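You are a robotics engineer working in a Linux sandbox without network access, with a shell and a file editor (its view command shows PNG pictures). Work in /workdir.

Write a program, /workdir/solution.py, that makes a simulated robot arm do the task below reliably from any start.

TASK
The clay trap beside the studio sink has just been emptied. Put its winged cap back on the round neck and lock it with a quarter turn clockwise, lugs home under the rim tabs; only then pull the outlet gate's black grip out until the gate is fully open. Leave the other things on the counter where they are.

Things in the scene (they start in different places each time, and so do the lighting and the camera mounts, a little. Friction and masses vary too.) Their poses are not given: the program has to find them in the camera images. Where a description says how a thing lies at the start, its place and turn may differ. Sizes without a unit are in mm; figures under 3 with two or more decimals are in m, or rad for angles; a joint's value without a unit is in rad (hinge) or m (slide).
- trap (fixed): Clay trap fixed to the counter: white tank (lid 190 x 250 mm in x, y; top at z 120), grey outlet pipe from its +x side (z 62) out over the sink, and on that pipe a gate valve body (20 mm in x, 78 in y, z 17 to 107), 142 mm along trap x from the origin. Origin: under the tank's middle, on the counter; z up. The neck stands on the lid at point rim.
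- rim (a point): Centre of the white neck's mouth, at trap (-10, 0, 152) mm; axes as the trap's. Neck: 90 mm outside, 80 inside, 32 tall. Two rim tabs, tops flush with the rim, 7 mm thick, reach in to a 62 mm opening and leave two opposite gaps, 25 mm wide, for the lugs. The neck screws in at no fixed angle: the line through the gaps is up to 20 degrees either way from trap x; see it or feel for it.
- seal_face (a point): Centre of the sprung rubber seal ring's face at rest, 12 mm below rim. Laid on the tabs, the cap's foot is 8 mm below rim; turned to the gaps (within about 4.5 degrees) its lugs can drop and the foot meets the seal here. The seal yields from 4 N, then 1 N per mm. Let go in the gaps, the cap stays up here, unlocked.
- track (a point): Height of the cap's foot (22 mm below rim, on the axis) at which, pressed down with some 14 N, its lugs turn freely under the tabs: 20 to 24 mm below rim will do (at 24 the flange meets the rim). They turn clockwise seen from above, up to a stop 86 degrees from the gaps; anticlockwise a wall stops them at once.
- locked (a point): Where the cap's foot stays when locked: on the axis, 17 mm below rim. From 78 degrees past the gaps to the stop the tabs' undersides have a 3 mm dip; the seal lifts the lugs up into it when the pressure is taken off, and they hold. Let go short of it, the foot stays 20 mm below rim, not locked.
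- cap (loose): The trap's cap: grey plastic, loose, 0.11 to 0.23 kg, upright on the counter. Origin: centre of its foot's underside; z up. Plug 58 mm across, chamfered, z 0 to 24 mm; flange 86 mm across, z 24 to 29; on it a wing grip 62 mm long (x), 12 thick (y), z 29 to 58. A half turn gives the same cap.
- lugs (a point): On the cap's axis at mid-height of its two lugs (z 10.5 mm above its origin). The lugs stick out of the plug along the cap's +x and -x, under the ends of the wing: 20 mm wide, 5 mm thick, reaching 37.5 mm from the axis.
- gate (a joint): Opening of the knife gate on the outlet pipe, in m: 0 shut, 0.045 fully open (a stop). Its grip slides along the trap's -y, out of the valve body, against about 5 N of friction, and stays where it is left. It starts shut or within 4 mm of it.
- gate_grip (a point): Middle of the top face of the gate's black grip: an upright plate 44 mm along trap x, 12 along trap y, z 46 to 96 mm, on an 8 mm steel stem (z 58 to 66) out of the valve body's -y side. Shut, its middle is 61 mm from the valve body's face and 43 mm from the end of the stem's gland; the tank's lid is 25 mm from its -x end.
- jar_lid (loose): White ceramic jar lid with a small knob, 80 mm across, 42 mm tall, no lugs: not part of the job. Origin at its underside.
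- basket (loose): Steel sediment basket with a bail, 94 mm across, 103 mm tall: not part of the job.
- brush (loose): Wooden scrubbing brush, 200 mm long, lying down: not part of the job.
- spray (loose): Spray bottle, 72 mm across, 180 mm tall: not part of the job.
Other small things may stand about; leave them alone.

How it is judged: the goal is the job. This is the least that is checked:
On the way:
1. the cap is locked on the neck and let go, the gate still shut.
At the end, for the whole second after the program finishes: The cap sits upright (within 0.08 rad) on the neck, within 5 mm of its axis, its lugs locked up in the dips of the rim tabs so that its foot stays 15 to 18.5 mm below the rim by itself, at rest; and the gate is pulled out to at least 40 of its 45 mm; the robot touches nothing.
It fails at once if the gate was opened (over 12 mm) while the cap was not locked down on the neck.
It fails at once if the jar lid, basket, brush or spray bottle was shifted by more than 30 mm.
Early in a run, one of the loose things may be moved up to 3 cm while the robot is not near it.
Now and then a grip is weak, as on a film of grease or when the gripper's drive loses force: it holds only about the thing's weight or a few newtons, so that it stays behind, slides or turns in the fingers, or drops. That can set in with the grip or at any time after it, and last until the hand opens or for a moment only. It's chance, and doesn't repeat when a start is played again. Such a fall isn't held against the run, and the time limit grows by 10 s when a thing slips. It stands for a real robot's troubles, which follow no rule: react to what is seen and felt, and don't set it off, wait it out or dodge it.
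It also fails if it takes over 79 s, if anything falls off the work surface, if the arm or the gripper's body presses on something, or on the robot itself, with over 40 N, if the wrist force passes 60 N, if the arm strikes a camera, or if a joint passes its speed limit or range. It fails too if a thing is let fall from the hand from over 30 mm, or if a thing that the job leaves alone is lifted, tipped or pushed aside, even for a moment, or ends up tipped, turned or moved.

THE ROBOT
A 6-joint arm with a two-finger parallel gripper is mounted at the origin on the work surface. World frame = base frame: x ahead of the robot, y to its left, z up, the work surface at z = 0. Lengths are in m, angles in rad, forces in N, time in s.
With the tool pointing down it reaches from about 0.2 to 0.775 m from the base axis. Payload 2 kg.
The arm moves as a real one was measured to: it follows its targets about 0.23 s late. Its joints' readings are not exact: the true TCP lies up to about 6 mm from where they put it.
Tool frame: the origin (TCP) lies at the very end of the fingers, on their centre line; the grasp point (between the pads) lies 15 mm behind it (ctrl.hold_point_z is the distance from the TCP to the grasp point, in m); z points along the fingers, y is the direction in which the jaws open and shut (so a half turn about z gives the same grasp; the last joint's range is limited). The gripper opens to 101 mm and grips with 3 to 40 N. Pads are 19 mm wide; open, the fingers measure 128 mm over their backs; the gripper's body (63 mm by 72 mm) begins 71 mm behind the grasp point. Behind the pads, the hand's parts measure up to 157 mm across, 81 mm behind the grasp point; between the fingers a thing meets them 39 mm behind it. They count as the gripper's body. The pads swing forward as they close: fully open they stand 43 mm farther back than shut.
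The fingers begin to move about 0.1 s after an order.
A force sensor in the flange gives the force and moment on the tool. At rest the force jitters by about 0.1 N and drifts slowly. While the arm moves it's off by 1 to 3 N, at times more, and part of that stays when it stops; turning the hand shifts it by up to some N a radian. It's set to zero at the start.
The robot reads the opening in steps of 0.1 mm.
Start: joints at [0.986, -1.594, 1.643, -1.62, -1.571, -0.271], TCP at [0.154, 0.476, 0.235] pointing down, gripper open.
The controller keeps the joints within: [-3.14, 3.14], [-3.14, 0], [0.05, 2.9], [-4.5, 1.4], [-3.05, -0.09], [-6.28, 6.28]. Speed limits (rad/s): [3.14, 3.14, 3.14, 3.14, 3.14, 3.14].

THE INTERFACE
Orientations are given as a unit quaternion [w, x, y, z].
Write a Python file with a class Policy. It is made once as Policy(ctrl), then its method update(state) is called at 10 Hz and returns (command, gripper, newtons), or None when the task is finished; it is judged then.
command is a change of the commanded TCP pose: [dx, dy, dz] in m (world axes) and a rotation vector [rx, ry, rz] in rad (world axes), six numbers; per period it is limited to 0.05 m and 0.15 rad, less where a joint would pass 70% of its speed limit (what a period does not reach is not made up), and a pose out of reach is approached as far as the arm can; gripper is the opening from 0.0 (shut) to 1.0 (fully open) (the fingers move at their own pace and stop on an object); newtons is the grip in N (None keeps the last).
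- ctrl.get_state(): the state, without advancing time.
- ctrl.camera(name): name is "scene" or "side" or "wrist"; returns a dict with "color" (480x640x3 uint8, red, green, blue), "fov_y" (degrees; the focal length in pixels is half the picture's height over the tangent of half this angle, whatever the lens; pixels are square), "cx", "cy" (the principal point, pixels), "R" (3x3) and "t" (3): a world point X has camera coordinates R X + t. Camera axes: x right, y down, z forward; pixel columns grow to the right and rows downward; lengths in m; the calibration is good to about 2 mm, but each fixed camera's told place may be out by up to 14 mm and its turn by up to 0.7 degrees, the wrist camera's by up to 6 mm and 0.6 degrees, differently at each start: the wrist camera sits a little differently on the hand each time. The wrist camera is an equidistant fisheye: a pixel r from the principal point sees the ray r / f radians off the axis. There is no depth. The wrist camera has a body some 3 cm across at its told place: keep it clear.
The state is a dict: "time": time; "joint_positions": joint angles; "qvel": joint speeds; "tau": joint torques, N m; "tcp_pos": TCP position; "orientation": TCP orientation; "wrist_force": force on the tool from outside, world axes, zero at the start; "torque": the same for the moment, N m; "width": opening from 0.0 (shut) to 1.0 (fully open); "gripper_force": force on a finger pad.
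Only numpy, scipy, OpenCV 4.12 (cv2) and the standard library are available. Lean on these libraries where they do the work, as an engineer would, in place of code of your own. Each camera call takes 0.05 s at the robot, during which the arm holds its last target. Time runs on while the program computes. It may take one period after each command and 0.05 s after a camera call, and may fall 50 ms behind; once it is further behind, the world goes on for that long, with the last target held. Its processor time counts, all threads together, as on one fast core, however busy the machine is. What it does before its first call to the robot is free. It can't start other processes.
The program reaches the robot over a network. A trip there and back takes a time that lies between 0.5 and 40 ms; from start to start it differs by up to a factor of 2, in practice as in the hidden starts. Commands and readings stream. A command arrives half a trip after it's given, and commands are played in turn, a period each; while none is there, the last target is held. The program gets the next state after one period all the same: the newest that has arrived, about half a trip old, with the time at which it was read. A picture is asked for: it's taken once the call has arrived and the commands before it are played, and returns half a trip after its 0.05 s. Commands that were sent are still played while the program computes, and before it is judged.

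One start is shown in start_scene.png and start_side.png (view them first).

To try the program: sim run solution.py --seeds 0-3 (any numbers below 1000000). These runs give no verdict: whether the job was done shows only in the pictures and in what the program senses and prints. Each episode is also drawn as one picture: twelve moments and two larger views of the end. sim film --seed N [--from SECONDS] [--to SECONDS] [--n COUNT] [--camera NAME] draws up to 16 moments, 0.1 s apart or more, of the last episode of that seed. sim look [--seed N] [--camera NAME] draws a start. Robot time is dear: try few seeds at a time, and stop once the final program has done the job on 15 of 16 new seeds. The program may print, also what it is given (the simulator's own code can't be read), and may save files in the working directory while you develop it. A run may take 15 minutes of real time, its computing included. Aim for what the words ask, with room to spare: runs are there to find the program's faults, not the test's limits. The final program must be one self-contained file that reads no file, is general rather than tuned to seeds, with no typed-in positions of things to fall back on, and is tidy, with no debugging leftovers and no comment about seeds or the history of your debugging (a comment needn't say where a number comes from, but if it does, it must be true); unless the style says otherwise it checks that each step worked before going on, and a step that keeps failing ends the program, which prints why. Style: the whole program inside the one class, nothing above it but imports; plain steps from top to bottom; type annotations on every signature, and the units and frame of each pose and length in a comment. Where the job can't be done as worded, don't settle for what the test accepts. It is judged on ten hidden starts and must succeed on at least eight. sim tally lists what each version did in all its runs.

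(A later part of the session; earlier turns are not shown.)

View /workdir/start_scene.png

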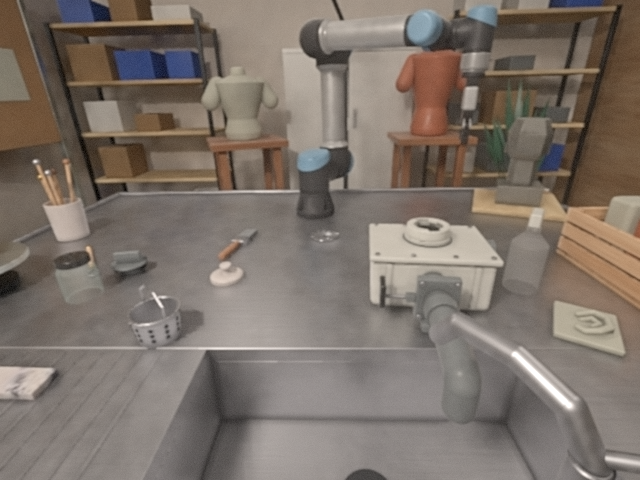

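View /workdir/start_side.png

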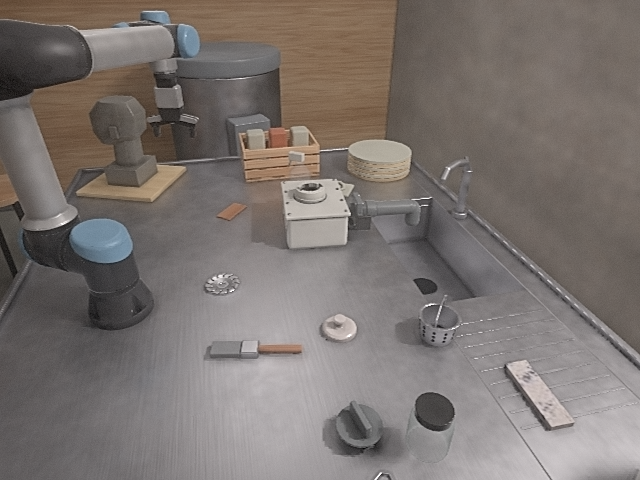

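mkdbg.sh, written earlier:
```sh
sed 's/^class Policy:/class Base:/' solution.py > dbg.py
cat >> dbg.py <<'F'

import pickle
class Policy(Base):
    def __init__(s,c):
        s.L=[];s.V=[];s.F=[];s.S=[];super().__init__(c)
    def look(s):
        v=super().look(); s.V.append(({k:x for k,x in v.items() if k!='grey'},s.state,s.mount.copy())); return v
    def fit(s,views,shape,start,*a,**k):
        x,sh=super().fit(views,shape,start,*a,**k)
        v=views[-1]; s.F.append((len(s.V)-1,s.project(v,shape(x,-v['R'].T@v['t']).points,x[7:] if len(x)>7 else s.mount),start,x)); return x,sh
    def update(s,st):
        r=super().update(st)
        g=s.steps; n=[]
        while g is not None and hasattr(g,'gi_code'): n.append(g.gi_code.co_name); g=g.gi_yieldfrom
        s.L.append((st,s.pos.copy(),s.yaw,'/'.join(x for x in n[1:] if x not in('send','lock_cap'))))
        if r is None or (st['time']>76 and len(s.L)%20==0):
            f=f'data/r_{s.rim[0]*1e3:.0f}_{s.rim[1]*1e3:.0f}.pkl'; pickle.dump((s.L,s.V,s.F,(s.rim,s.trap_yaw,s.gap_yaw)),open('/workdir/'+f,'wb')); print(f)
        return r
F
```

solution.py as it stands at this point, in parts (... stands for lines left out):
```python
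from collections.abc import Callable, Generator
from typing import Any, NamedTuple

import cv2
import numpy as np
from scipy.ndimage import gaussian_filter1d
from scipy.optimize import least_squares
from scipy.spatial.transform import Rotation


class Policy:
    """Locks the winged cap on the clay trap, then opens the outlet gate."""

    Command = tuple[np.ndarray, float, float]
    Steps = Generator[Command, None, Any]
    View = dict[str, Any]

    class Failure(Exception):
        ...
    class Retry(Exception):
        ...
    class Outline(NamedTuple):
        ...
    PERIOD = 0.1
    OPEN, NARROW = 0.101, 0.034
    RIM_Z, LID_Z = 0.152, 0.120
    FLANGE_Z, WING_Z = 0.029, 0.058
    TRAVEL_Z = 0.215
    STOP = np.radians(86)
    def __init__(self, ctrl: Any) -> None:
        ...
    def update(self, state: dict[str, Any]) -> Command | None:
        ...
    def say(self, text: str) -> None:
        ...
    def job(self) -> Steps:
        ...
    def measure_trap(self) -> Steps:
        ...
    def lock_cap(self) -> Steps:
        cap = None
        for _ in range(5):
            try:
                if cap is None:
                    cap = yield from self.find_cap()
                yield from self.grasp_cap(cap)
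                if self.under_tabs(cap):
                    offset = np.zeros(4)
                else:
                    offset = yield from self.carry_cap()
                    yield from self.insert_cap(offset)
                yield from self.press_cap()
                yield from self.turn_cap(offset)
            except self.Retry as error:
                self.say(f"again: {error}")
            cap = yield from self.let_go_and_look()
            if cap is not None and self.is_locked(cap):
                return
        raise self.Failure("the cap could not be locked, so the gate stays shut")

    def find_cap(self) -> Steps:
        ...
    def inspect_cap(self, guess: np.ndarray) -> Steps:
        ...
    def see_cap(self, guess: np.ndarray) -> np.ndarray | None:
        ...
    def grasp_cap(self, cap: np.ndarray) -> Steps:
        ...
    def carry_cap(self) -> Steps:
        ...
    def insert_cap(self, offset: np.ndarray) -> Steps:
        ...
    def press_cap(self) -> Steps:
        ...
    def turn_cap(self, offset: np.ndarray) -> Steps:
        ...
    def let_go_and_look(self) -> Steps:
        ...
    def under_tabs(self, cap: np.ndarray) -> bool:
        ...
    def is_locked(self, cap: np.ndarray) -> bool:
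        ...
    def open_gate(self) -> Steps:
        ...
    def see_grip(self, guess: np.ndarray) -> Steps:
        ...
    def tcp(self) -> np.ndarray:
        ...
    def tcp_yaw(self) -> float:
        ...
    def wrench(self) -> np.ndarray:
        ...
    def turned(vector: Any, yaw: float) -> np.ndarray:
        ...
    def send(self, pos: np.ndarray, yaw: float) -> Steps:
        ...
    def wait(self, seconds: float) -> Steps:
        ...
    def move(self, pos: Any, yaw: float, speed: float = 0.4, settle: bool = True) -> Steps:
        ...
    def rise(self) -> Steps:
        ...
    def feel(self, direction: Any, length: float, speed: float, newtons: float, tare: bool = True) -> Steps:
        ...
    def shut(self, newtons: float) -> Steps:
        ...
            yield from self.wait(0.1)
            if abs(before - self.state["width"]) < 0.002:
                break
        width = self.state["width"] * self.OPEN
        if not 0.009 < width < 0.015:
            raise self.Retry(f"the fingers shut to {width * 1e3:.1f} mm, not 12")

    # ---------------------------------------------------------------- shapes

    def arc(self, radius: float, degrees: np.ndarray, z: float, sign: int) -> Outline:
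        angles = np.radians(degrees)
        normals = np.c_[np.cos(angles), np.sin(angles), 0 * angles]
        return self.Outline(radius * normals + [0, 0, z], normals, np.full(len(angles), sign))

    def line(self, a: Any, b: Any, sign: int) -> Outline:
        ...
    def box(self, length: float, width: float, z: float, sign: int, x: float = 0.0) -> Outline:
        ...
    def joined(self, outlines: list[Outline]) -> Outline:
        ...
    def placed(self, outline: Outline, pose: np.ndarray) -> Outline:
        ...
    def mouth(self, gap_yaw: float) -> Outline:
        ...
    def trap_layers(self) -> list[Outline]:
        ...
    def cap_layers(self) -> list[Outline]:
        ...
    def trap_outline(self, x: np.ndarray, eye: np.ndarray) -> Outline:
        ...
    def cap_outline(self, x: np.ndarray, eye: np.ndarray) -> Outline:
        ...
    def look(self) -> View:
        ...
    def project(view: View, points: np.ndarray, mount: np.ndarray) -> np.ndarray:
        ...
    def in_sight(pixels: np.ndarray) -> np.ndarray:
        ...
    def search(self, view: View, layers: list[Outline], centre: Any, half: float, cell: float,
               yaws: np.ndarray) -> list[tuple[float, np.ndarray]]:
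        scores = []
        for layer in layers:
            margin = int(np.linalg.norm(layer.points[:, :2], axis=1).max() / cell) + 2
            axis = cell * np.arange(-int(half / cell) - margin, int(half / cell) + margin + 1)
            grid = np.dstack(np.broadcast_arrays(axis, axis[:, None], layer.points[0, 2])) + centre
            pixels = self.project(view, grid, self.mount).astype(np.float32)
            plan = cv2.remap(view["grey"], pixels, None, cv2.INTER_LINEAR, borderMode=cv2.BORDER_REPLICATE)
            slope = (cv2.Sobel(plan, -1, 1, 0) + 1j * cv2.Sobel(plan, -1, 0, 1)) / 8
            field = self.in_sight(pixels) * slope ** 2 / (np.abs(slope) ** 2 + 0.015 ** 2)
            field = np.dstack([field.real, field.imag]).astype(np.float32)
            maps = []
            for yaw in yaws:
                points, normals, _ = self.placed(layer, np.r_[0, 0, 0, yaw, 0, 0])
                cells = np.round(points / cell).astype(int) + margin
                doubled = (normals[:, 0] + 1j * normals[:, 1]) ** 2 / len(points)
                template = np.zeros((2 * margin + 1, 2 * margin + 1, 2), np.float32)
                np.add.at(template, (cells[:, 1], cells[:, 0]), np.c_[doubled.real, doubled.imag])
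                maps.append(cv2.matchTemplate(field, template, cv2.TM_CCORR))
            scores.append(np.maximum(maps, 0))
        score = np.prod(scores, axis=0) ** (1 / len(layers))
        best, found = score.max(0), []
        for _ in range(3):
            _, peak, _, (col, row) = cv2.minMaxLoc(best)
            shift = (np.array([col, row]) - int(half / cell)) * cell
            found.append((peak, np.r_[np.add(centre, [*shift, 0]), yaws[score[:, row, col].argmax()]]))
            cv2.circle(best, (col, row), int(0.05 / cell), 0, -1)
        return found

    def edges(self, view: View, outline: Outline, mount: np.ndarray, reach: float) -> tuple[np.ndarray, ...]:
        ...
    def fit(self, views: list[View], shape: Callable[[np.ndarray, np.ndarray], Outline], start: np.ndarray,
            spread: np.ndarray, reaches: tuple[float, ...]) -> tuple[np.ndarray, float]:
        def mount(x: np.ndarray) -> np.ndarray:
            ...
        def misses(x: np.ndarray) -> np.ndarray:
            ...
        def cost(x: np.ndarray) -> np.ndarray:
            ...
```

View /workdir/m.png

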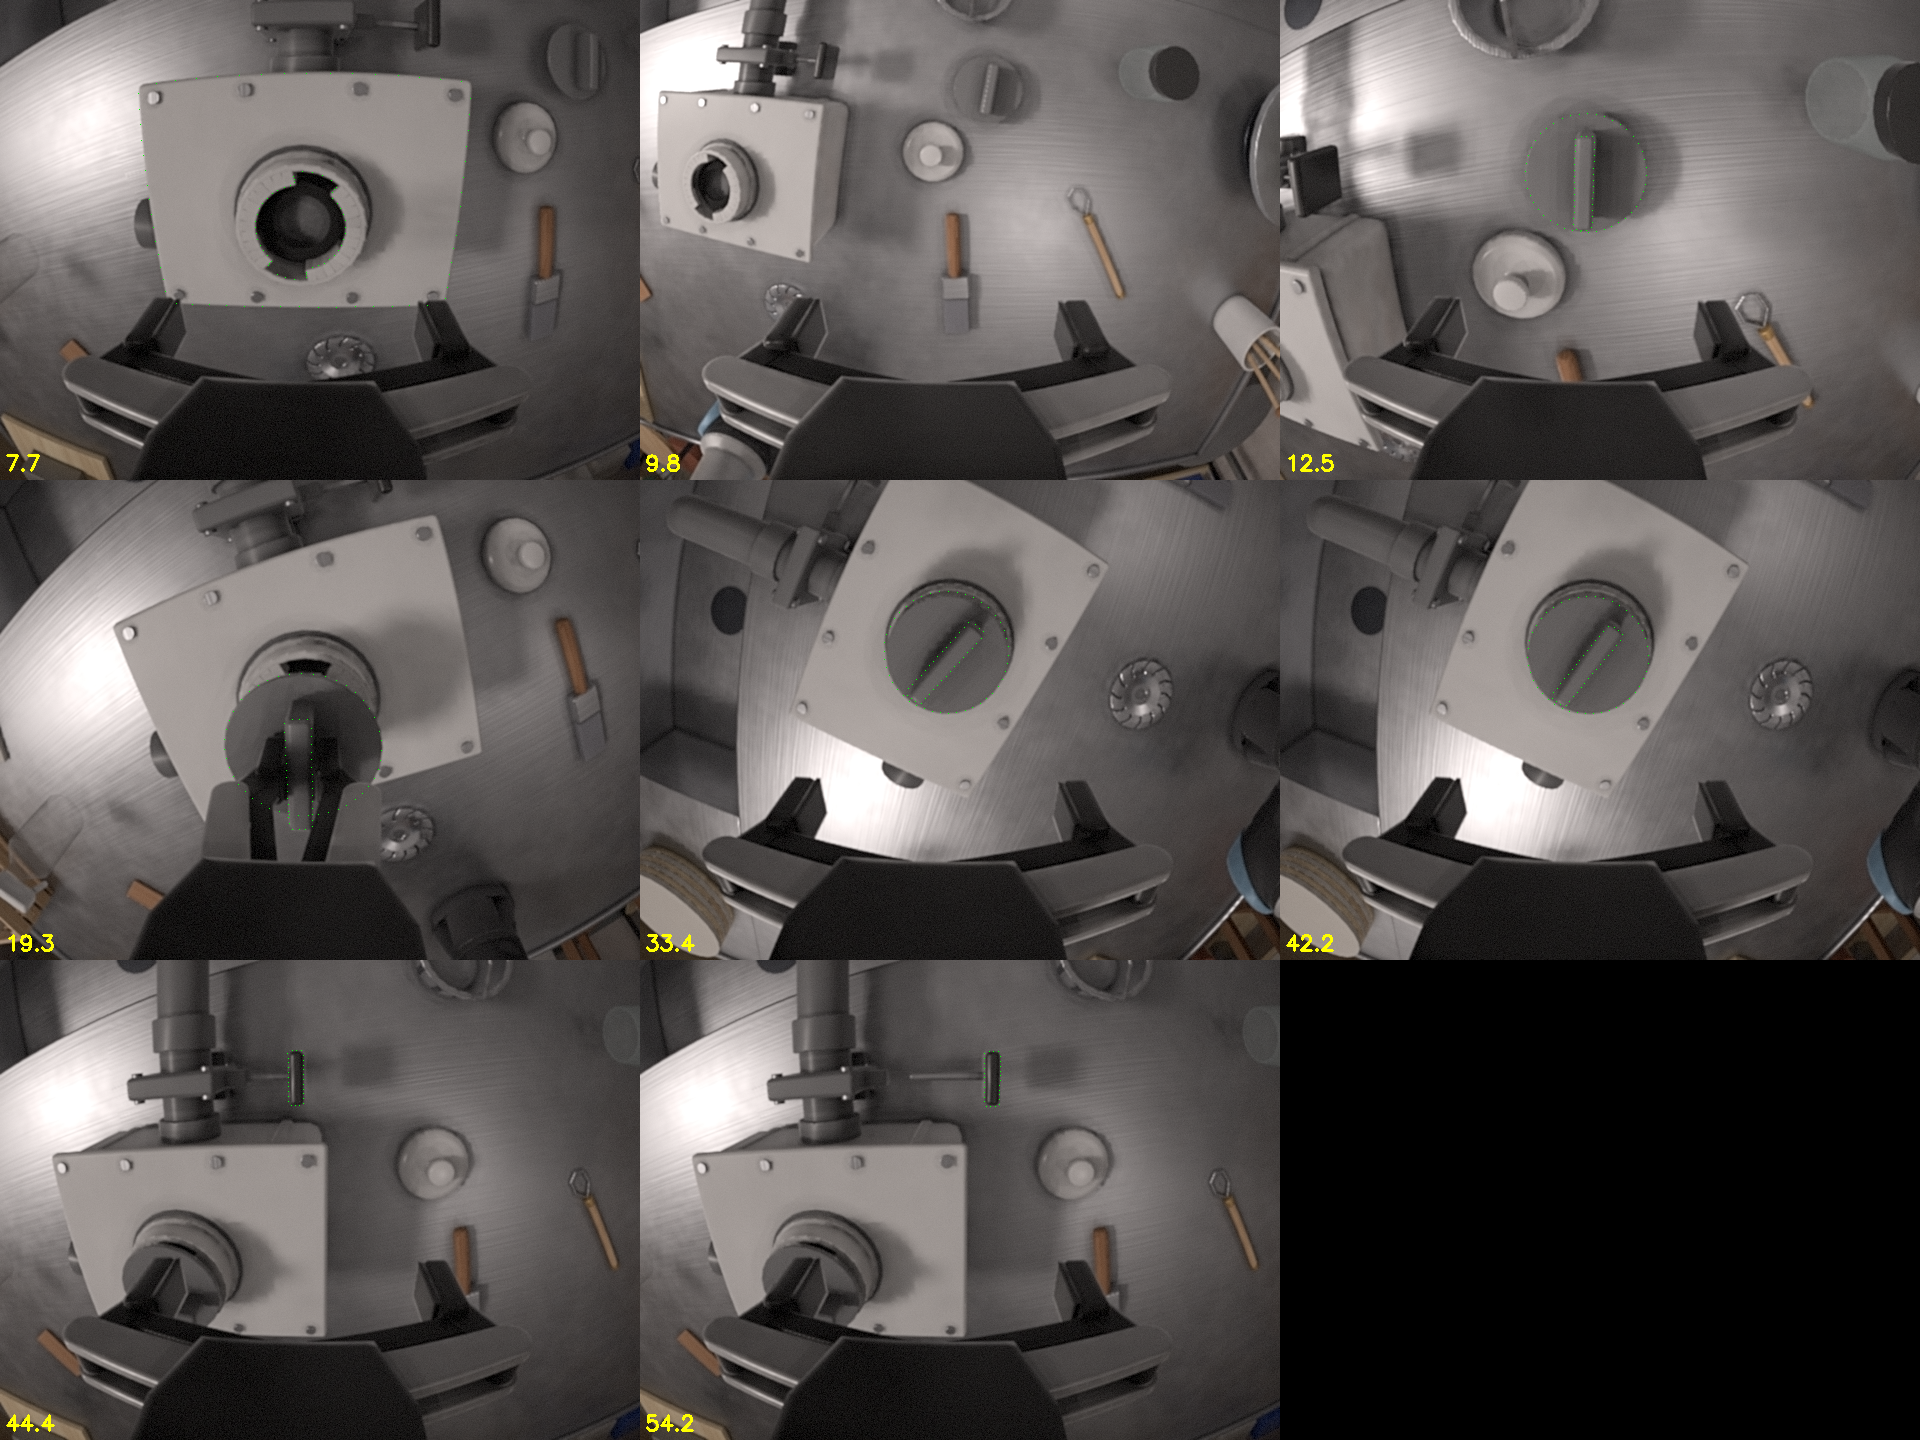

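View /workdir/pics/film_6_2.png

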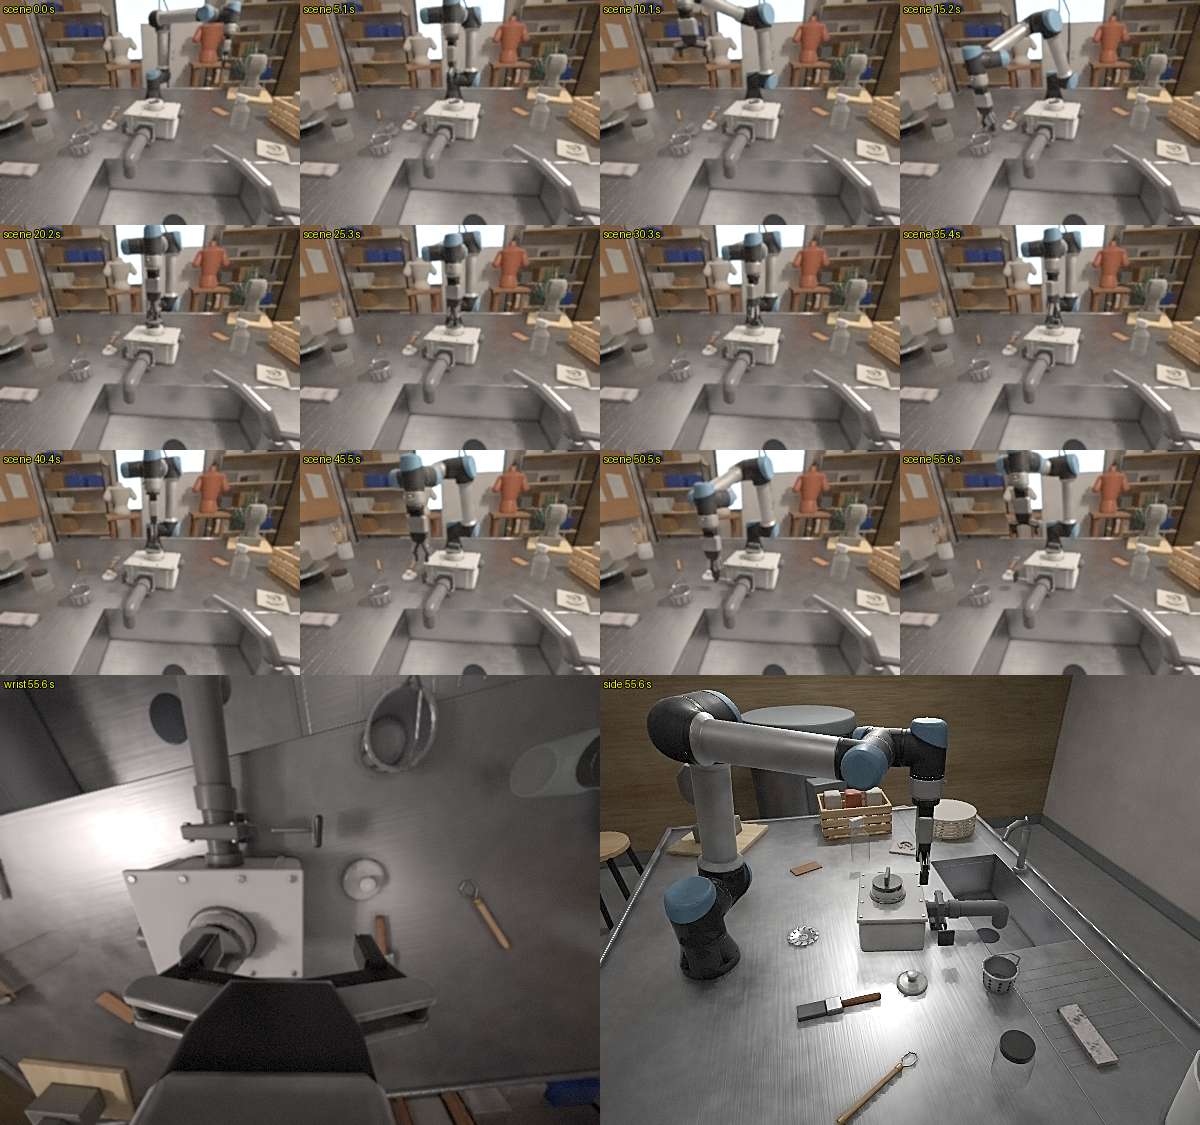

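```bash
cd /workdir; cat > edit.py <<'E'
s=open('solution.py').read()
a=s.index('    """Locks the winged'); b=s.index('    # ---------------------------------------------------------------- shapes')
new='''    """Locks the winged cap on the clay trap, then pulls the outlet gate open.

    Lengths are in m, angles in rad, forces in N and moments in N m. Positions, yaws and forces are
    in the world frame unless a comment names another. A pose is [x, y, z, yaw]; the cap's is that
    of its foot, with the yaw of its wing. The hand always points down, so its pose is the TCP and
    the yaw of tool x, the side the wrist camera is on. Each step is a generator that yields one
    command per period. The wrist camera gives places and turns; touch gives heights.
    """

    Command = tuple[np.ndarray, float, float]
    Steps = Generator[Command, None, Any]
    View = dict[str, Any]

    class Failure(Exception):
        """A step cannot be done; the program ends."""

    class Retry(Exception):
        """A step did not work and is worth another try."""

    class Outline(NamedTuple):
        """Points on a thing's level edges, with their unit normals."""
        points: np.ndarray   # (n, 3), m
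        normals: np.ndarray  # (n, 3)
        sign: np.ndarray     # (n,): -1 where the picture brightens along the normal, 0 where unknown

    PERIOD = 0.1                     # s
    OPEN, NARROW = 0.101, 0.034      # m between the pads: for looking, and for straddling a grip
    SWING = 0.004                    # m the fingertips stand behind the TCP at NARROW
    TRAVEL_Z = 0.215                 # m, TCP height that clears the capped trap and the loose things
    RIM_Z, LID_Z = 0.152, 0.120      # m, trap frame
    FLANGE_Z, WING_Z = 0.029, 0.058  # m, cap frame: tops of the flange and of the wing
    HOLD_Z = 0.030                   # m, cap frame: the TCP while the cap is held
    STOP = np.radians(86)            # rad clockwise from the gaps to the lugs' stop

    def __init__(self, ctrl: Any) -> None:
        self.ctrl = ctrl
        self.state = ctrl.get_state()
        self.pos, self.yaw = self.tcp(), self.tcp_yaw()  # commanded hand pose
        self.opening, self.newtons = self.OPEN, 40.0     # commanded grip: m, N
        self.holding = False
        self.zero = self.wrench()  # the force sensor's reading when nothing is touched
        self.mount = np.zeros(7)   # camera frame: shift (m), turn (rad), and relative focal error
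        self.rim = np.zeros(3)     # centre of the neck's mouth, as seen
        self.trap_yaw = 0.0
        self.gap_yaw = 0.0         # of the line through the gaps
        self.z_error = 0.0         # m, a height as felt less the same height as seen
        self.steps = self.job()

    def update(self, state: dict[str, Any]) -> Command | None:
        self.state = state
        try:
            return next(self.steps, None)
        except self.Failure as error:
            self.say(f"stopped: {error}")
            return None

    def say(self, text: str) -> None:
        print(f"{self.state['time']:5.1f} s  {text}")

    # ---------------------------------------------------------------- the job

    def job(self) -> Steps:
        yield from self.measure_trap()
        yield from self.lock_cap()
        yield from self.open_gate()
        self.say("done: the cap is locked and the gate is open")

    def measure_trap(self) -> Steps:
        """Finds the neck and its gaps. Views a quarter turn apart also give the camera's mount error."""
        overview = np.array([0.45, 0.12, 0.37])  # TCP over the middle of the counter
        yield from self.move(overview, 0.0)
        views = [self.look()]
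        score, pose = self.search(views[0], self.trap_layers(), [*overview[:2], self.RIM_Z], 0.36, 0.004,
                                  np.radians(np.arange(-45, 46, 3)))[0]
        if score < 0.4:
            raise self.Failure("the trap is not in sight")
        for turn in (-np.pi / 2, 0.0):
            yield from self.move([*pose[:2], self.TRAVEL_Z], pose[3] + turn)
            views.append(self.look())
        _, gaps = self.search(views[-1], [self.mouth(0.0)], pose[:3], 0.02, 0.0007,
                              pose[3] + np.radians(np.arange(-30, 31, 3)))[0]
        # Unknowns: the rim's pose, its two tilts, the gaps' yaw in the trap frame, the mount error.
        start = np.r_[gaps[:3], pose[3], 0, 0, gaps[3] - pose[3], self.mount]
        spread = np.r_[0.02, 0.02, 0.003, 0.1, 0.005, 0.005, 0.2, [0.003] * 3, [0.005] * 3, 0.004]
        x, share = self.fit(views, self.trap_outline, start, spread, (0.008, 0.005, 0.003, 0.0015))
        if share < 0.6:
            raise self.Failure("the trap's outline does not fit the pictures")
        self.rim, self.trap_yaw, self.gap_yaw, self.mount = x[:3], x[3], x[3] + x[6], x[7:]
        self.say(f"neck at {self.rim.round(4)} m, gaps at {np.degrees(self.gap_yaw):.1f} deg, fit {share:.2f}")

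    def lock_cap(self) -> Steps:
        """After each try the cap is let go and looked at; the next try goes on from how it lies."""
        cap = yield from self.find_cap()
        for _ in range(5):
            pressed = False
            try:
                depth = yield from self.grasp_cap(cap)
                offset = np.zeros(3)  # the cap's axis from the TCP, along the wing and across it
                if not (self.on_neck(cap) and depth > 0.0135):  # any deeper, the lugs are under the tabs
                    offset = yield from self.carry_cap()
                    yield from self.insert_cap(offset)
                yield from self.press_cap()
                pressed = True
                yield from self.turn_cap(offset)
            except self.Retry as error:
                self.say(f"trouble: {error}")
            yield from self.let_go()
            cap = yield from self.inspect_cap(self.spot_below())
            if cap is None:
                cap = yield from self.find_cap()
            elif pressed and self.on_neck(cap):
                angle = self.gap_yaw - cap[3]
                self.say(f"cap let go {np.degrees(angle):.1f} deg past the gaps")
                if abs(angle - self.STOP) < np.radians(5):
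                    return
        raise self.Failure("the cap could not be locked, so the gate stays shut")

    def find_cap(self) -> Steps:
        """Looks from above for likely spots, on the counter or on the trap, and inspects the best."""
        yaws = np.radians(np.arange(-90, 90, 7.5))
        for station in ([0.5, -0.25, 0.33], [*self.rim[:2], 0.37], [0.33, -0.25, 0.33]):  # TCP
            yield from self.rise()
            yield from self.move(station, 0.0)
            view = self.look()
            found = [(score, pose) for score, pose in
                     self.search(view, self.cap_layers(), [*station[:2], 0.0], 0.33, 0.002, yaws)
                     if not self.over_trap(pose) and 0.22 < np.hypot(*pose[:2]) < 0.77]
            if station[2] > 0.35:
                for z in (self.LID_Z, self.RIM_Z - 0.010):
                    found += self.search(view, self.cap_layers(), [*self.rim[:2], z], 0.13, 0.002, yaws)[:1]
            found.sort(key=lambda item: -item[0])
            self.say(f"candidates {[(round(s, 2), p.round(3).tolist()) for s, p in found]}")
            for score, guess in found[:2]:
                if score > 0.35 and (cap := (yield from self.inspect_cap(guess))) is not None:
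                    return cap
        raise self.Failure("no upright cap is in sight")

    def inspect_cap(self, guess: np.ndarray) -> Steps:
        """Looks closely at the pose guess. Returns the cap's pose, or None if it is not there."""
        spot = guess[:3] + self.turned([-0.035, 0, 0], guess[3])
        spot[2] = max(guess[2] + 0.08, 0.15)
        self.opening = self.OPEN
        if np.linalg.norm(spot[:2] - self.pos[:2]) > 0.05:
            yield from self.rise()
            yield from self.move([*spot[:2], max(spot[2], self.TRAVEL_Z)], guess[3], settle=False)
        yield from self.move(spot, guess[3])
        view = self.look()
        score, pose = self.search(view, self.cap_layers(), guess[:3], 0.05, 0.0012,
                                  guess[3] + np.radians(np.arange(-90, 90, 4)))[0]
        # On the trap, the neck's edges lie too near the flange's for its size to tell the height.
        spread = np.array([0.01, 0.01, 1e-4 if self.over_trap(pose) else 0.004, 0.1, 0.005, 0.005])
        x, share = self.fit([view], self.cap_outline, np.r_[pose, 0, 0], spread, (0.003, 0.002, 0.001))
        self.say(f"cap {score:.2f} {share:.2f} {np.round(x[:3] * 1e3, 1)} {np.degrees(x[3]).round(1)}")
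        return x[:4] if score > 0.45 and share > 0.5 else None

    def grasp_cap(self, cap: np.ndarray) -> Steps:
        """Feels for the flange and grips the wing just above it. Returns the foot's depth below the rim."""
        xy = self.rim[:2] if self.on_neck(cap) else cap[:2]
        flange = cap[2] + self.FLANGE_Z + self.z_error
        margin = 0.020 if self.over_trap(cap) else 0.005
        self.opening = self.NARROW
        yield from self.move([*xy, flange + margin + 0.04], cap[3], settle=False)
        yield from self.move([*xy, flange + margin], cap[3], speed=0.1)
        self.zero = self.wrench()
        if not (yield from self.feel([0, 0, -1], margin + 0.018, 0.007, 4.0)):
            raise self.Retry("the fingers did not meet the cap's flange")
        foot = self.pos[2] + self.SWING - self.FLANGE_Z
        if not self.over_trap(cap):
            self.z_error = foot - cap[2]
        self.say(f"foot {foot * 1e3:.1f} z error {self.z_error * 1e3:.1f}")
        yield from self.move([*xy, foot + self.HOLD_Z], self.yaw, settle=False)
        yield from self.shut(40.0)
        self.holding = True
        return self.depth()

    def carry_cap(self) -> Steps:
        """Brings the cap over the neck. Returns its axis' offset from the TCP, along the wing."""
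        height = self.rim[2] + self.z_error + self.HOLD_Z + 0.025
        yield from self.move([*self.pos[:2], height], self.yaw, speed=0.25, settle=False)
        yield from self.move([*self.rim[:2], height], self.gap_yaw, speed=0.25)
        start = np.r_[self.tcp() - [0, 0, self.HOLD_Z + self.z_error], self.yaw, 0, 0]
        x, share = self.fit([self.look()], self.cap_outline, start,
                            np.array([0.005, 0.002, 0.002, 0.02, 0.02, 0.02]), (0.005, 0.003, 0.001))
        along = self.turned(x[:3] - start[:3], -self.yaw)[0]
        self.say(f"in hand {share:.2f} {(self.turned(x[:3] - start[:3], -self.yaw) * 1e3).round(1)} {np.degrees(x[3:] - start[3:]).round(1)}")
        return np.array([along if share > 0.5 else 0.0, 0, 0])

    def insert_cap(self, offset: np.ndarray) -> Steps:
        """Lowers the lugs through the gaps on to the seal."""
        self.zero = self.wrench()
        xy = (self.rim - self.turned(offset, self.yaw))[:2]
        yield from self.move([*xy, self.pos[2] + self.depth() + 0.004], self.yaw, speed=0.05)
        if (yield from self.feel([0, 0, -1], 0.020, 0.009, 14.0)):
            raise self.Retry(f"the cap stopped {self.depth() * 1e3:.0f} mm below the rim")

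    def press_cap(self) -> Steps:
        """Presses until the flange meets the rim, then eases off into the middle of the track."""
        if not (yield from self.feel([0, 0, -1], 0.032 - self.depth(), 0.005, 21.0)):
            raise self.Retry("the flange did not meet the rim")
        if self.depth() < 0.017:
            raise self.Retry(f"the cap stopped {self.depth() * 1e3:.0f} mm below the rim")
        self.say(f"bottom {self.depth() * 1e3:.1f}")
        yield from self.move(self.pos + [0, 0, 0.0012], self.yaw)

    def turn_cap(self, offset: np.ndarray) -> Steps:
        """Turns clockwise about the cap's axis until the stop is felt, and lets the lugs rise."""
        axis = self.pos + self.turned(offset, self.yaw)
        sliding = self.wrench()[5]  # moment about z while the lugs run freely
        while (angle := self.gap_yaw - self.yaw) < self.STOP + np.radians(8):
            near = angle > self.STOP - np.radians(10)
            yaw = self.yaw - (0.015 if near else 0.06)
            yield from self.send(axis - self.turned(offset, yaw), yaw)
            if self.wrench()[5] - sliding > (0.25 if near else 0.6):
                self.say(f"stop {np.degrees(self.gap_yaw - self.tcp_yaw()):.1f}")
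                break
            if not near:
                sliding += 0.2 * (self.wrench()[5] - sliding)
        yield from self.move(self.pos, self.tcp_yaw() + np.radians(1))
        yield from self.move(self.pos + [0, 0, 0.0045], self.yaw)

    def open_gate(self) -> Steps:
        out = self.turned([0, -1, 0], self.trap_yaw)
        # Middle of the grip's top face with the gate shut; the offset is from the rim, in trap axes.
        shut = self.rim + self.turned([0.152, -0.100, 0.096 - self.RIM_Z], self.trap_yaw)
        grip = yield from self.see_grip(shut + 0.022 * out)
        for _ in range(4):
            stopped = False
            try:
                stopped = yield from self.pull_gate(grip, out, 0.045 - (grip - shut) @ out)
            except self.Retry as error:
                self.say(f"trouble: {error}")
            yield from self.let_go()
            grip = yield from self.see_grip(shut + 0.022 * out)
            gate = (grip - shut) @ out
            self.say(f"gate seen {gate * 1e3:.1f} mm open, stop {'felt' if stopped else 'not felt'}")
            if gate > (0.041 if stopped else 0.044):
                return
        raise self.Failure("the gate would not open fully")

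    def see_grip(self, guess: np.ndarray) -> Steps:
        """Returns the middle of the gate grip's top face, seen from straight above the guess."""
        yield from self.rise()
        self.opening = self.OPEN
        spot = guess + self.turned([-0.07, 0.011, 0], self.trap_yaw)
        yield from self.move([*spot[:2], self.TRAVEL_Z], self.trap_yaw)
        view = self.look()
        top = self.box(0.044, 0.012, 0.0, -1)
        score, pose = self.search(view, [top], guess, 0.03, 0.001, np.array([self.trap_yaw]))[0]
        x, share = self.fit([view], lambda x, eye: self.placed(top, x), np.r_[pose, 0, 0],
                            np.array([0.005, 0.005, 1e-4, 0.01, 1e-4, 1e-4]), (0.002, 0.001))
        self.say(f"grip {score:.2f} {share:.2f} {(self.turned(x[:3] - guess, -self.trap_yaw) * 1e3).round(1)}")
        if score < 0.3:
            raise self.Failure("the gate's grip is not in sight")
        return x[:3]

    def pull_gate(self, grip: np.ndarray, out: np.ndarray, length: float) -> Steps:
        """Takes the grip from above and pulls it about length along out. Returns whether the stop was felt."""
        self.opening = self.NARROW
        yield from self.move([*grip[:2], self.pos[2] - 0.04], self.trap_yaw, settle=False)
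        yield from self.move([*grip[:2], grip[2] + self.z_error + 0.008], self.trap_yaw)
        self.zero = self.wrench()
        if (yield from self.feel([0, 0, -1], 0.028, 0.025, 8.0)):
            raise self.Retry("the fingers landed on something at the gate")
        yield from self.wait(0.2)
        yield from self.shut(25.0)
        self.holding = True
        if length > 0.006 and (yield from self.feel(out, length - 0.006, 0.025, 20.0)):
            raise self.Retry("the gate is stuck")
        return (yield from self.feel(out, 0.014, 0.006, 14.0))

    # ---------------------------------------------------------------- where things are

    def on_neck(self, cap: np.ndarray) -> bool:
        return bool(np.linalg.norm(cap[:2] - self.rim[:2]) < 0.008)

    def over_trap(self, point: np.ndarray) -> bool:
        x, y, _ = self.turned(point[:3] - self.rim, -self.trap_yaw)  # trap axes, from the rim
        return bool(abs(x - 0.010) < 0.095 and abs(y) < 0.125)

    def spot_below(self) -> np.ndarray:
        """The pose in which to expect a cap that has just left the hand."""
        if np.linalg.norm(self.pos[:2] - self.rim[:2]) < 0.03:
            return np.r_[self.rim - [0, 0, 0.017], self.gap_yaw - self.STOP / 2]
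        return np.r_[self.pos[:2], self.LID_Z if self.over_trap(self.pos) else 0.0, self.yaw]

    def depth(self) -> float:
        """How far the held cap's foot is below the rim at the commanded pose."""
        return float(self.rim[2] + self.z_error + self.HOLD_Z - self.pos[2])

    def tcp(self) -> np.ndarray:
        return np.array(self.state["tcp_pos"])

    def tcp_yaw(self) -> float:
        x_axis = Rotation.from_quat(self.state["orientation"], scalar_first=True).apply([1, 0, 0])
        return float(np.arctan2(x_axis[1], x_axis[0]))

    def wrench(self) -> np.ndarray:
        return np.r_[self.state["wrist_force"], self.state["torque"]]

    @staticmethod
    def turned(vector: ArrayLike, yaw: float) -> np.ndarray:
        return Rotation.from_euler("z", yaw).apply(vector)

    # ---------------------------------------------------------------- motion

    def send(self, pos: np.ndarray, yaw: float) -> Steps:
        """Commands one period, and watches the grip on whatever is held."""
        change = np.r_[pos - self.pos, 0, 0, yaw - self.yaw]
        self.pos, self.yaw = pos, yaw
        yield change, self.opening / self.OPEN, self.newtons
        width = self.state["width"] * self.OPEN
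        if self.holding and not 0.004 < width < 0.020:
            self.holding = False
            raise self.Retry(f"the grip slipped: the fingers are {width * 1e3:.0f} mm apart")

    def wait(self, seconds: float) -> Steps:
        for _ in range(round(seconds / self.PERIOD)):
            yield from self.send(self.pos, self.yaw)

    def move(self, pos: ArrayLike, yaw: float, speed: float = 0.35, settle: bool = True) -> Steps:
        """Moves in a straight line, easing in and out, at up to speed (m/s), 1.3 rad/s and 1.5 m/s2."""
        start, start_yaw = self.pos, self.yaw
        way, turn = np.array(pos) - start, yaw - start_yaw
        length = np.linalg.norm(way)
        seconds = max(1.5 * length / speed, 1.5 * abs(turn) / 1.3, np.sqrt(6 * length / 1.5))
        count = int(seconds / self.PERIOD) + 1
        for u in np.arange(1, count + 1) / count:
            share = u * u * (3 - 2 * u)
            yield from self.send(start + share * way, start_yaw + share * turn)
        if settle:
            yield from self.wait(0.3)
            for _ in range(8):
                if np.abs(self.state["qvel"]).max() < 0.008:
                    break
                yield from self.wait(0.1)
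            if np.linalg.norm(self.tcp() - self.pos) > 0.004:  # the controller cut some steps short
                self.pos, self.yaw = self.tcp(), self.tcp_yaw()
                yield from self.move(pos, yaw, speed / 2, settle=False)
                yield from self.wait(0.6)

    def rise(self) -> Steps:
        if self.pos[2] < self.TRAVEL_Z:
            yield from self.move([*self.pos[:2], self.TRAVEL_Z], self.yaw, settle=False)

    def feel(self, direction: ArrayLike, length: float, speed: float, newtons: float) -> Steps:
        """Creeps along a unit direction. Returns True, halted there, if it is resisted by newtons."""
        direction, start = np.array(direction, float), self.pos
        count = int(length / speed / self.PERIOD) + 1
        for u in np.arange(1, count + 1) / count:
            yield from self.send(start + u * length * direction, self.yaw)
            if (self.zero - self.wrench())[:3] @ direction > newtons:
                yield from self.send(self.pos + direction * ((self.tcp() - self.pos) @ direction), self.yaw)
                return True
        return False

    def shut(self, newtons: float) -> Steps:
        """Grips the wing or the gate's grip, both 12 mm thick."""
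        self.opening, self.newtons = 0.0, newtons
        yield from self.wait(0.4)
        for _ in range(15):
            before = self.state["width"]
            yield from self.wait(0.1)
            if abs(before - self.state["width"]) < 0.002:
                break
        width = self.state["width"] * self.OPEN
        if not 0.008 < width < 0.016:
            raise self.Retry(f"the fingers shut to {width * 1e3:.0f} mm, not 12")

    def let_go(self) -> Steps:
        """Opens the fingers and lifts them clear of the grip."""
        self.holding = False
        self.opening = max(self.NARROW, min(self.state["width"] * self.OPEN + 0.010, self.OPEN))
        yield from self.wait(0.6)
        yield from self.move(self.pos + [0, 0, 0.04], self.yaw, settle=False)

'''
s=s[:a]+new+s[b:]
s=s.replace("import numpy as np\n","import numpy as np\nfrom numpy.typing import ArrayLike\n")
s=s.replace("for _ in range(3):\n            _, peak","for _ in range(5):\n            _, peak")
open('solution.py','w').write(s)
E
python3 edit.py; sh mkdbg.sh; sim run dbg.py --seeds 0,1,6,7 || sim run dbg.py --seeds 6-9
```

```text
seed 0: ran (49.33 s, 1.29 s of it while the program computed)
  peaks (forces smoothed over 0.04 s; joint_speed as a share of its limit): {'wrist_N': 27.39, 'joint_speed': 0.45}
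  printed:
      8.3 s  neck at [0.4812 0.0492 0.1535] m, gaps at -5.7 deg, fit 0.99
     10.7 s  candidates [(0.65, [0.488, -0.458, 0.0, 0.916]), (0.41, [0.676, -0.176, 0.0, 0.785]), (0.4, [0.482, -0.168, 0.0, 0.0]), (0.38, [0.708, -0.04, 0.0, -0.131])]
     13.6 s  cap 0.80 0.91 [ 490.7 -455.4   -0. ] 51.3
     16.9 s  foot 2.9 z error 2.9
     22.3 s  in hand 0.65 [0.7 0.6 1.8] [ 0.9  1.2 -0.7]
     28.4 s  bottom 26.0
     32.0 s  stop 84.7
     36.0 s  cap 0.77 0.77 [482.3  49.4 136.5] -92.3
     36.0 s  cap let go 86.7 deg past the gaps
     37.9 s  grip 0.80 0.98 [ 3.5 19.5 -0. ]
     47.9 s  grip 0.85 0.96 [  3.6 -23.6  -0. ]
     47.9 s  gate seen 45.6 mm open, stop felt
     47.9 s  done: the cap is locked and the gate is open
    data/r_481_49.pkl
seed 1: ran (50.04 s, 1.52 s of it while the program computed)
  peaks (forces smoothed over 0.04 s; joint_speed as a share of its limit): {'wrist_N': 29.41, 'joint_speed': 0.48}
  printed:
      7.7 s  neck at [0.377  0.2494 0.1535] m, gaps at 9.9 deg, fit 0.98
     10.9 s  candidates [(0.7, [0.562, -0.192, 0.0, -0.654]), (0.37, [0.694, -0.218, 0.0, -1.571]), (0.37, [0.432, 0.08, 0.0, 0.0]), (0.35, [0.592, -0.374, 0.0, -0.393])]
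     13.7 s  cap 0.73 0.86 [ 5.617e+02 -1.922e+02 -5.000e-01] -33.1
     16.9 s  foot 2.7 z error 3.2
     22.1 s  in hand 0.67 [-0.2  0.5  2.4] [ 0.1  1.3 -1. ]
     28.2 s  bottom 26.5
     32.2 s  stop 88.1
     36.2 s  cap 0.79 0.84 [377.3 251.3 136.5] -78.6
     36.2 s  cap let go 88.5 deg past the gaps
     38.2 s  grip 0.79 0.93 [ 0.8 17.2 -0. ]
     48.6 s  grip 0.87 0.98 [  0.9 -24.9  -0. ]
     48.6 s  gate seen 46.9 mm open, stop felt
     48.6 s  done: the cap is locked and the gate is open
    data/r_377_249.pkl
seed 6: ran (51.34 s, 1.19 s of it while the program computed)
  peaks (forces smoothed over 0.04 s; joint_speed as a share of its limit): {'wrist_N': 27.23, 'joint_speed': 0.46}
  printed:
      7.9 s  neck at [0.4861 0.1111 0.1548] m, gaps at -10.5 deg, fit 0.95
     10.5 s  candidates [(0.71, [0.59, -0.308, 0.0, 1.44]), (0.34, [0.626, 0.076, 0.0, 1.309]), (0.33, [0.636, -0.414, 0.0, 0.393])]
     14.0 s  cap 0.75 0.85 [ 590.5 -305.5    0.6] 84.7
     17.2 s  foot 3.0 z error 2.5
     22.2 s  in hand 0.72 [1.5 0.1 3.8] [ 0.2  0.2 -0.8]
     29.0 s  bottom 28.6
     37.7 s  cap 0.71 0.80 [487.2 112.  137.8] -93.5
     37.7 s  cap let go 83.0 deg past the gaps
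     39.8 s  grip 0.87 0.95 [ 1.6 18.  -0. ]
     49.9 s  grip 0.88 0.95 [  1.3 -23.9  -0. ]
     49.9 s  gate seen 45.9 mm open, stop felt
     49.9 s  done: the cap is locked and the gate is open
    data/r_486_111.pkl
seed 7: ran (51.73 s, 1.2 s of it while the program computed)
  peaks (forces smoothed over 0.04 s; joint_speed as a share of its limit): {'wrist_N': 26.13, 'joint_speed': 0.48}
  printed:
      8.0 s  neck at [0.4732 0.326  0.1525] m, gaps at 5.2 deg, fit 0.98
     11.4 s  candidates [(0.76, [0.42, -0.296, 0.0, -0.785]), (0.51, [0.638, -0.222, 0.0, -1.178]), (0.44, [0.69, -0.2, 0.0, 0.916]), (0.32, [0.526, -0.388, 0.0, 0.0]), (0.3, [0.252, -0.356, 0.0, -0.131])]
     14.2 s  cap 0.72 0.88 [ 417.7 -296.    -1.2] -41.1
     17.2 s  foot 2.6 z error 3.8
     23.2 s  in hand 0.74 [-0.7  0.1  1.7] [ 0.7 -0.5 -0.7]
     29.7 s  bottom 27.3
     33.8 s  stop 88.1
     37.8 s  cap 0.85 0.83 [474.2 328.3 135.5] -79.7
     37.8 s  cap let go 84.9 deg past the gaps
     39.7 s  grip 0.85 0.93 [ 1.1 16.5 -0. ]
     50.3 s  grip 0.87 0.91 [  0.8 -25.3  -0. ]
     50.3 s  gate seen 47.3 mm open, stop felt
     50.3 s  done: the cap is locked and the gate is open
    data/r_473_326.pkl
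seed 0 drawn, picture: /workdir/pics/film_10_0.png
seed 1 drawn, picture: /workdir/pics/film_10_1.png
seed 6 drawn, picture: /workdir/pics/film_10_6.png
seed 7 drawn, picture: /workdir/pics/film_10_7.png
4 run
```

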